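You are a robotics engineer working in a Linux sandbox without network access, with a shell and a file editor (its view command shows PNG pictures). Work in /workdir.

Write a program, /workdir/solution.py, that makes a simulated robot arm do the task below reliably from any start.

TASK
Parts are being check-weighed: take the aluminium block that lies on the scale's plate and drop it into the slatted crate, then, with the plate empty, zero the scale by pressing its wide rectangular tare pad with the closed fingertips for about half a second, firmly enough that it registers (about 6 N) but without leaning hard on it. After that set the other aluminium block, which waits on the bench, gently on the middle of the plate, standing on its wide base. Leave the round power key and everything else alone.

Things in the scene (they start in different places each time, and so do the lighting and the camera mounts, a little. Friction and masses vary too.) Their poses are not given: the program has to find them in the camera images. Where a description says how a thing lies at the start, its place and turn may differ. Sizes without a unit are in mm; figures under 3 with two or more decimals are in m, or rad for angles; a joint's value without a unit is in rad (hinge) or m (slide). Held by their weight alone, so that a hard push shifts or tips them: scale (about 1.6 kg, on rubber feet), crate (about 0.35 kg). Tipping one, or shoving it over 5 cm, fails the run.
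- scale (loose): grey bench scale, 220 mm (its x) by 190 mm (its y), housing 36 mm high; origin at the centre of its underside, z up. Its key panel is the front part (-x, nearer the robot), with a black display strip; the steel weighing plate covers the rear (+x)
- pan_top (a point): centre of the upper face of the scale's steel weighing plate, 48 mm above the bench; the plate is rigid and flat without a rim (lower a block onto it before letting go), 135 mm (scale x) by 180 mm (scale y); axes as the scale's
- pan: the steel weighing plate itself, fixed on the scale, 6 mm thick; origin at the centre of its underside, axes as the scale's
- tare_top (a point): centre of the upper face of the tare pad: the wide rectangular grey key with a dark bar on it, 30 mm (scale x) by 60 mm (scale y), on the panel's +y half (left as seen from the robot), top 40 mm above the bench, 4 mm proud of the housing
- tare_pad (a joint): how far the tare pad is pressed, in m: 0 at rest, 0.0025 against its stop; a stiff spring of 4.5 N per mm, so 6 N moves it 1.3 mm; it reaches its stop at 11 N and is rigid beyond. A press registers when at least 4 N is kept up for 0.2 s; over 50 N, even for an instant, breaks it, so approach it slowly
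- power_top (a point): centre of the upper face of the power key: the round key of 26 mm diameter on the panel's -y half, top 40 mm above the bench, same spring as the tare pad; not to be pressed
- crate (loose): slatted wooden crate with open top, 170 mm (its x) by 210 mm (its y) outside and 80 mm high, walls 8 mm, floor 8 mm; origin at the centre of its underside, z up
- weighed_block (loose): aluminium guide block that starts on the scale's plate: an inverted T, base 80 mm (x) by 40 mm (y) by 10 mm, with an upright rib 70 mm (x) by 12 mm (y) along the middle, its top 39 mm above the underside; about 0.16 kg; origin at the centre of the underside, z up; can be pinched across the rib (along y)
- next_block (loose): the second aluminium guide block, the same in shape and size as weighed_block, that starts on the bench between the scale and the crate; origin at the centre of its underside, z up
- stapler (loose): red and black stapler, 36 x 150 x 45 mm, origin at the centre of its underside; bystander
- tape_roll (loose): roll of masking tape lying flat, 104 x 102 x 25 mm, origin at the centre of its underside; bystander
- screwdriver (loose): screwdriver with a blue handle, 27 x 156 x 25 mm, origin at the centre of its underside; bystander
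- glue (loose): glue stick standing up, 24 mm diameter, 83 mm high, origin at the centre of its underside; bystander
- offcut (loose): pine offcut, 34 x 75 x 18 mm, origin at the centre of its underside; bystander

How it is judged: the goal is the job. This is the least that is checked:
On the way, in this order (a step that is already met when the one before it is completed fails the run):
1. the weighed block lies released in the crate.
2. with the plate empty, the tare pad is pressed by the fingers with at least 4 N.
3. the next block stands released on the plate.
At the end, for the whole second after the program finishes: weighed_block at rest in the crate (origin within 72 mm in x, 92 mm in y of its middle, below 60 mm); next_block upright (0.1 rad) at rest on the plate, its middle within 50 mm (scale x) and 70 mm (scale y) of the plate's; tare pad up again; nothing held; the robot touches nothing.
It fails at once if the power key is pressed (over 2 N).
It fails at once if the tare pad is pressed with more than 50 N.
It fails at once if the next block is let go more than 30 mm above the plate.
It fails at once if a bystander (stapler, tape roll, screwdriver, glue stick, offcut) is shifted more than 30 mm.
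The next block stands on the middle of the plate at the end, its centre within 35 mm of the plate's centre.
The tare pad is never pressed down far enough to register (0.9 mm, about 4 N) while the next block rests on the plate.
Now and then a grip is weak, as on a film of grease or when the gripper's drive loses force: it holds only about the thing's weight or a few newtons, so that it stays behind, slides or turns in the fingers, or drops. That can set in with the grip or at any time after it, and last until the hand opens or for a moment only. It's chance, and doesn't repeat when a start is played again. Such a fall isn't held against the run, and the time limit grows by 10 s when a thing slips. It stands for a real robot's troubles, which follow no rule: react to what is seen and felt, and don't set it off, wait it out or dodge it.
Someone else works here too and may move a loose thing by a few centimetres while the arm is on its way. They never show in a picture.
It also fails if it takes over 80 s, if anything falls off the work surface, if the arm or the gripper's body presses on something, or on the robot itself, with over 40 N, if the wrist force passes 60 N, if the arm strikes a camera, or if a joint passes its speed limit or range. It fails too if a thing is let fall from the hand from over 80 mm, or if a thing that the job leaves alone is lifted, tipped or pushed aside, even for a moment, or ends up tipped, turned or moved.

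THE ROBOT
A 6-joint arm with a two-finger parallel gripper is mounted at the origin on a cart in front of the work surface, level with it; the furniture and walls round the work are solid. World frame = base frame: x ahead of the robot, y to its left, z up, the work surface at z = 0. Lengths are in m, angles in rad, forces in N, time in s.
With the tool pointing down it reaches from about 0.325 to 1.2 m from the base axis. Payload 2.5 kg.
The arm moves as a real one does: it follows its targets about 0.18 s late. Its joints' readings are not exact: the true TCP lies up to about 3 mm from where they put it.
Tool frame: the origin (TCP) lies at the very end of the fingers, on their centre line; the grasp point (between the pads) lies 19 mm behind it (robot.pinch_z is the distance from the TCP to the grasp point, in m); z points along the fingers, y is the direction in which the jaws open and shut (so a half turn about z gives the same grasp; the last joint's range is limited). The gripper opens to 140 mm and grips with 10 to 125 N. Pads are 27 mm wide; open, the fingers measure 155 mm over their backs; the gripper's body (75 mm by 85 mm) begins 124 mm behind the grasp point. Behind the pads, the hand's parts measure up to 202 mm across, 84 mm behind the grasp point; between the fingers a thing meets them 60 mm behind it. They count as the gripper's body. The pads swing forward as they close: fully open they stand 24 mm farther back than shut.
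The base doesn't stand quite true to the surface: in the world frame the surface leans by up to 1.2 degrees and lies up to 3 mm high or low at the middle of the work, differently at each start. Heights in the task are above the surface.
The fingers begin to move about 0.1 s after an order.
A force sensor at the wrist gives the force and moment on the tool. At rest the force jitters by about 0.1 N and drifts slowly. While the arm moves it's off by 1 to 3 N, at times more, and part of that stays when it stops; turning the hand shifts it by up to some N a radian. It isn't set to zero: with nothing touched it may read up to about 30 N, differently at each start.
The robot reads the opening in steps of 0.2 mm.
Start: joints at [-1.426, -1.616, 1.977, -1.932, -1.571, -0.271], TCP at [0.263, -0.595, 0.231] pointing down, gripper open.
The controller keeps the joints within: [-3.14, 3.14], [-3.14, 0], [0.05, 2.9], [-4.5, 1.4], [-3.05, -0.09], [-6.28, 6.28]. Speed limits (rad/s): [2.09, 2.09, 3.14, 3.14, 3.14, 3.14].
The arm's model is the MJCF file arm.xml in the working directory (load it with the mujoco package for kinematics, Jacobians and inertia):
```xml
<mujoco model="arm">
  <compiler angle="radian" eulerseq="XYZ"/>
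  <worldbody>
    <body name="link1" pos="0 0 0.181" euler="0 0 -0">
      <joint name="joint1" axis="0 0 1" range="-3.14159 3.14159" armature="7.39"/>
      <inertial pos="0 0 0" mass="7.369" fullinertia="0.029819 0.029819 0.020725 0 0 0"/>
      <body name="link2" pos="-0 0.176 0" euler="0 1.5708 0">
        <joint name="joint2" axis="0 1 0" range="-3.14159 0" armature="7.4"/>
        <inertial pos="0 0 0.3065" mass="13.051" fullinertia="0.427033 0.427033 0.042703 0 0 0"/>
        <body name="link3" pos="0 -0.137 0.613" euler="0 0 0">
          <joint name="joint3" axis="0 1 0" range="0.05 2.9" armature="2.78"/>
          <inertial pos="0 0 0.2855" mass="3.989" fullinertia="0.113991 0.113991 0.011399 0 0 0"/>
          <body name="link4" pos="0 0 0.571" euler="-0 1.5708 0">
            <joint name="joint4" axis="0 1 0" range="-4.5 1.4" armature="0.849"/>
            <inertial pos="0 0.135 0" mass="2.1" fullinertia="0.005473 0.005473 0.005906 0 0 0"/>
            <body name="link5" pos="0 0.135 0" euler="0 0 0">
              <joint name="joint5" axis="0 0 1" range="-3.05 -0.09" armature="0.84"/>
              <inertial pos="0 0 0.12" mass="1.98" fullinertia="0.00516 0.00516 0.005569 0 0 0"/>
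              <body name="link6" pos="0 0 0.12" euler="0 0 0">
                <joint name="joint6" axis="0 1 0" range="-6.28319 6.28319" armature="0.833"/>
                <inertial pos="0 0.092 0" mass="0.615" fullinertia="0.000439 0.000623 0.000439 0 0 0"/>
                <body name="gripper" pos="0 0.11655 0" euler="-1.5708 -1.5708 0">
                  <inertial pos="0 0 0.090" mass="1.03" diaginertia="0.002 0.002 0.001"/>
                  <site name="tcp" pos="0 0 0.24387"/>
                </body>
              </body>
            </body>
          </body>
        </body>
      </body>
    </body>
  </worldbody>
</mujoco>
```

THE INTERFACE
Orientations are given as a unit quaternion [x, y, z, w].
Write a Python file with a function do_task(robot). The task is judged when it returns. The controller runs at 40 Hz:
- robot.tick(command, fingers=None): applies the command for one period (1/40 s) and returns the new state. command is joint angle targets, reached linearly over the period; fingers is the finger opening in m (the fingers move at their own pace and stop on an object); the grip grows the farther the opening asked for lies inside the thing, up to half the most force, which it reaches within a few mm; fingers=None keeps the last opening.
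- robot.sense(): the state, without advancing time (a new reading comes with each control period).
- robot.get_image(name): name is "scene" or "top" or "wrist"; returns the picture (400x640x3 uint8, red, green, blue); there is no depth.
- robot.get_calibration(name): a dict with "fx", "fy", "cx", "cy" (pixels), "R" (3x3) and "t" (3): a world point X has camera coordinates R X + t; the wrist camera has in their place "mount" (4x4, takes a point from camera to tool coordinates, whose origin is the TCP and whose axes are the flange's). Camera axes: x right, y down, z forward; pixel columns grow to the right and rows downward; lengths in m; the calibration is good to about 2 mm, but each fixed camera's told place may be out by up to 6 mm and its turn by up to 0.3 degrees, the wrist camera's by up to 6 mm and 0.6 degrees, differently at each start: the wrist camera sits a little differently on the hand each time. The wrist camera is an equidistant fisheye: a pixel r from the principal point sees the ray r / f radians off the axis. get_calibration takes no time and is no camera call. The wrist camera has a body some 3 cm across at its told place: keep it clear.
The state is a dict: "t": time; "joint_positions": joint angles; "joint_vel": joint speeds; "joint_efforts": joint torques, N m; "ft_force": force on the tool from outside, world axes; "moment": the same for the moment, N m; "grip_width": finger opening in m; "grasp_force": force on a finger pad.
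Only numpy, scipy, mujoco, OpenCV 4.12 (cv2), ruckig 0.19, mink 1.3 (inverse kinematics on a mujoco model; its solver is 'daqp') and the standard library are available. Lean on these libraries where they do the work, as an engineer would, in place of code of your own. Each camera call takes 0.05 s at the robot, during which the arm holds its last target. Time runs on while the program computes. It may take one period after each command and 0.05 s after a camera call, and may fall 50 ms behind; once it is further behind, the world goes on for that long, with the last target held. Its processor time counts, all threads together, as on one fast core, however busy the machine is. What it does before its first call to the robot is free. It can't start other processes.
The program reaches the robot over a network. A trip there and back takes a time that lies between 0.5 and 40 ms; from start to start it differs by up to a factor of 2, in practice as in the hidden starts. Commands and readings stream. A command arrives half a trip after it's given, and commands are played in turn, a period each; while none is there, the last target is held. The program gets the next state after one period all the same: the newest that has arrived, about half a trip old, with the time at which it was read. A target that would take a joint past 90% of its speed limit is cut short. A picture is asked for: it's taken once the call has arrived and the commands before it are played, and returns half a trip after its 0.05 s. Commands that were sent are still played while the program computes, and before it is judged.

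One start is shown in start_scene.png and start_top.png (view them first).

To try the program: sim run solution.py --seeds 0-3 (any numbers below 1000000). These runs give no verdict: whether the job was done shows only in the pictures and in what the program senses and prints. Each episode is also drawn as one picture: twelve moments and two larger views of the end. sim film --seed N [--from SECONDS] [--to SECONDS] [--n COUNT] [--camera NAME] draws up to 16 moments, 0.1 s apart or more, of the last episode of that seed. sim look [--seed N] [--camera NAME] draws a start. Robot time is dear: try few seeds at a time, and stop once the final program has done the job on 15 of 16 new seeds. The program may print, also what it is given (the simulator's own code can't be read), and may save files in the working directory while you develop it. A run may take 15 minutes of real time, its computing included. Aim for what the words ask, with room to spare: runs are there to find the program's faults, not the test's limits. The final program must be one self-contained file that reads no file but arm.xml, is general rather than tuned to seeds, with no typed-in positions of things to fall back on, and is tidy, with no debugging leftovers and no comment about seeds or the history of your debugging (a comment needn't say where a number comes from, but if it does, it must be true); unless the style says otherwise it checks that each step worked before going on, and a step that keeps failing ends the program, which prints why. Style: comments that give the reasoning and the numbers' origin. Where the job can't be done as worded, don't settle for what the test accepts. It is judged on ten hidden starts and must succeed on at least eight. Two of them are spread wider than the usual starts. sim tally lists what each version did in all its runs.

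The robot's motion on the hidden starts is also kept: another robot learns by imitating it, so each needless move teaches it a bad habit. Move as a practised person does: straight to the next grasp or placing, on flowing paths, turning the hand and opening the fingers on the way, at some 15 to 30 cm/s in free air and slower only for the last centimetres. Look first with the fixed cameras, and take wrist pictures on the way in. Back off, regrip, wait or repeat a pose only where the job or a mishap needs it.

View /workdir/start_scene.png

View /workdir/start_top.png

```bash
cd /workdir; ls -la; cat arm.xml; sim --help; nproc; python3 -V; python3 -c "import matplotlib"
```

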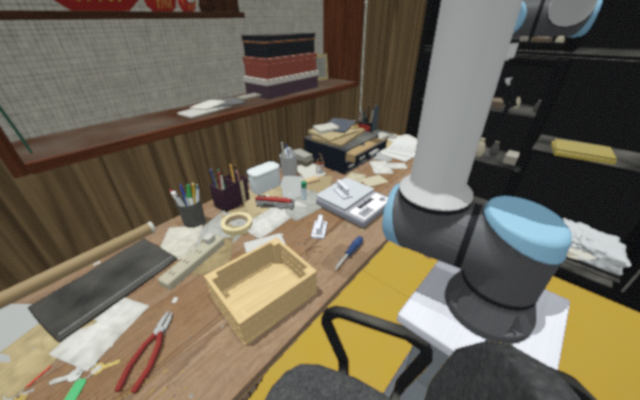

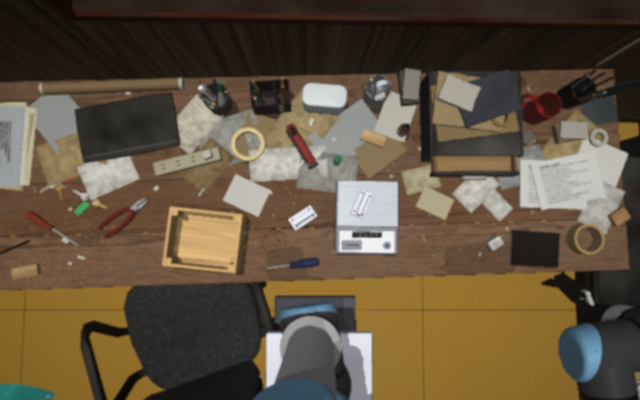

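```text
total 712
drwxr-xr-x  3 agent agent   4096 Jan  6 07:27 .
drwxr-xr-x 23 root  root    4096 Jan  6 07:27 ..
-rw-r--r--  1 agent agent   1916 Jan  1  1970 arm.xml
drwxr-xr-x  2 agent agent   4096 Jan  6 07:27 pics
-rw-r--r--  1 agent agent 371026 Jan  1  1970 start_scene.png
-rw-r--r--  1 agent agent 338730 Jan  1  1970 start_top.png
<mujoco model="arm">
  <compiler angle="radian" eulerseq="XYZ"/>
  <worldbody>
    <body name="link1" pos="0 0 0.181" euler="0 0 -0">
      <joint name="joint1" axis="0 0 1" range="-3.14159 3.14159" armature="7.39"/>
      <inertial pos="0 0 0" mass="7.369" fullinertia="0.029819 0.029819 0.020725 0 0 0"/>
      <body name="link2" pos="-0 0.176 0" euler="0 1.5708 0">
        <joint name="joint2" axis="0 1 0" range="-3.14159 0" armature="7.4"/>
        <inertial pos="0 0 0.3065" mass="13.051" fullinertia="0.427033 0.427033 0.042703 0 0 0"/>
        <body name="link3" pos="0 -0.137 0.613" euler="0 0 0">
          <joint name="joint3" axis="0 1 0" range="0.05 2.9" armature="2.78"/>
          <inertial pos="0 0 0.2855" mass="3.989" fullinertia="0.113991 0.113991 0.011399 0 0 0"/>
          <body name="link4" pos="0 0 0.571" euler="-0 1.5708 0">
            <joint name="joint4" axis="0 1 0" range="-4.5 1.4" armature="0.849"/>
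            <inertial pos="0 0.135 0" mass="2.1" fullinertia="0.005473 0.005473 0.005906 0 0 0"/>
            <body name="link5" pos="0 0.135 0" euler="0 0 0">
              <joint name="joint5" axis="0 0 1" range="-3.05 -0.09" armature="0.84"/>
              <inertial pos="0 0 0.12" mass="1.98" fullinertia="0.00516 0.00516 0.005569 0 0 0"/>
              <body name="link6" pos="0 0 0.12" euler="0 0 0">
                <joint name="joint6" axis="0 1 0" range="-6.28319 6.28319" armature="0.833"/>
                <inertial pos="0 0.092 0" mass="0.615" fullinertia="0.000439 0.000623 0.000439 0 0 0"/>
                <body name="gripper" pos="0 0.11655 0" euler="-1.5708 -1.5708 0">
                  <inertial pos="0 0 0.090" mass="1.03" diaginertia="0.002 0.002 0.001"/>
                  <site name="tcp" pos="0 0 0.24387"/>
                </body>
              </body>
            </body>
          </body>
        </body>
      </body>
    </body>
  </worldbody>
</mujoco>usage: sim [-h] {run,look,film,tally} ...

positional arguments:
  {run,look,film,tally}

options:
  -h, --help            show this help message and exit
4
Python 3.13.15
Traceback (most recent call last):
  File "<string>", line 1, in <module>
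    import matplotlib
ModuleNotFoundError: No module named 'matplotlib'
```

```bash
cd /workdir; for c in run look film tally; do sim $c --help; done; ls pics; sim tally; pip list 2>/dev/null
```

```text
usage: sim run [-h] [--seeds SEEDS] [--film] program

positional arguments:
  program

options:
  -h, --help     show this help message and exit
  --seeds SEEDS
  --film
usage: sim look [-h] [--seed SEED] [--camera CAMERA]

options:
  -h, --help       show this help message and exit
  --seed SEED
  --camera CAMERA
usage: sim film [-h] [--seed SEED] [--from START] [--to STOP] [--n N]
                [--camera CAMERA]

options:
  -h, --help       show this help message and exit
  --seed SEED
  --from START
  --to STOP
  --n N
  --camera CAMERA
usage: sim tally [-h] [program]

positional arguments:
  program

options:
  -h, --help  show this help message and exit
no runs yet
```

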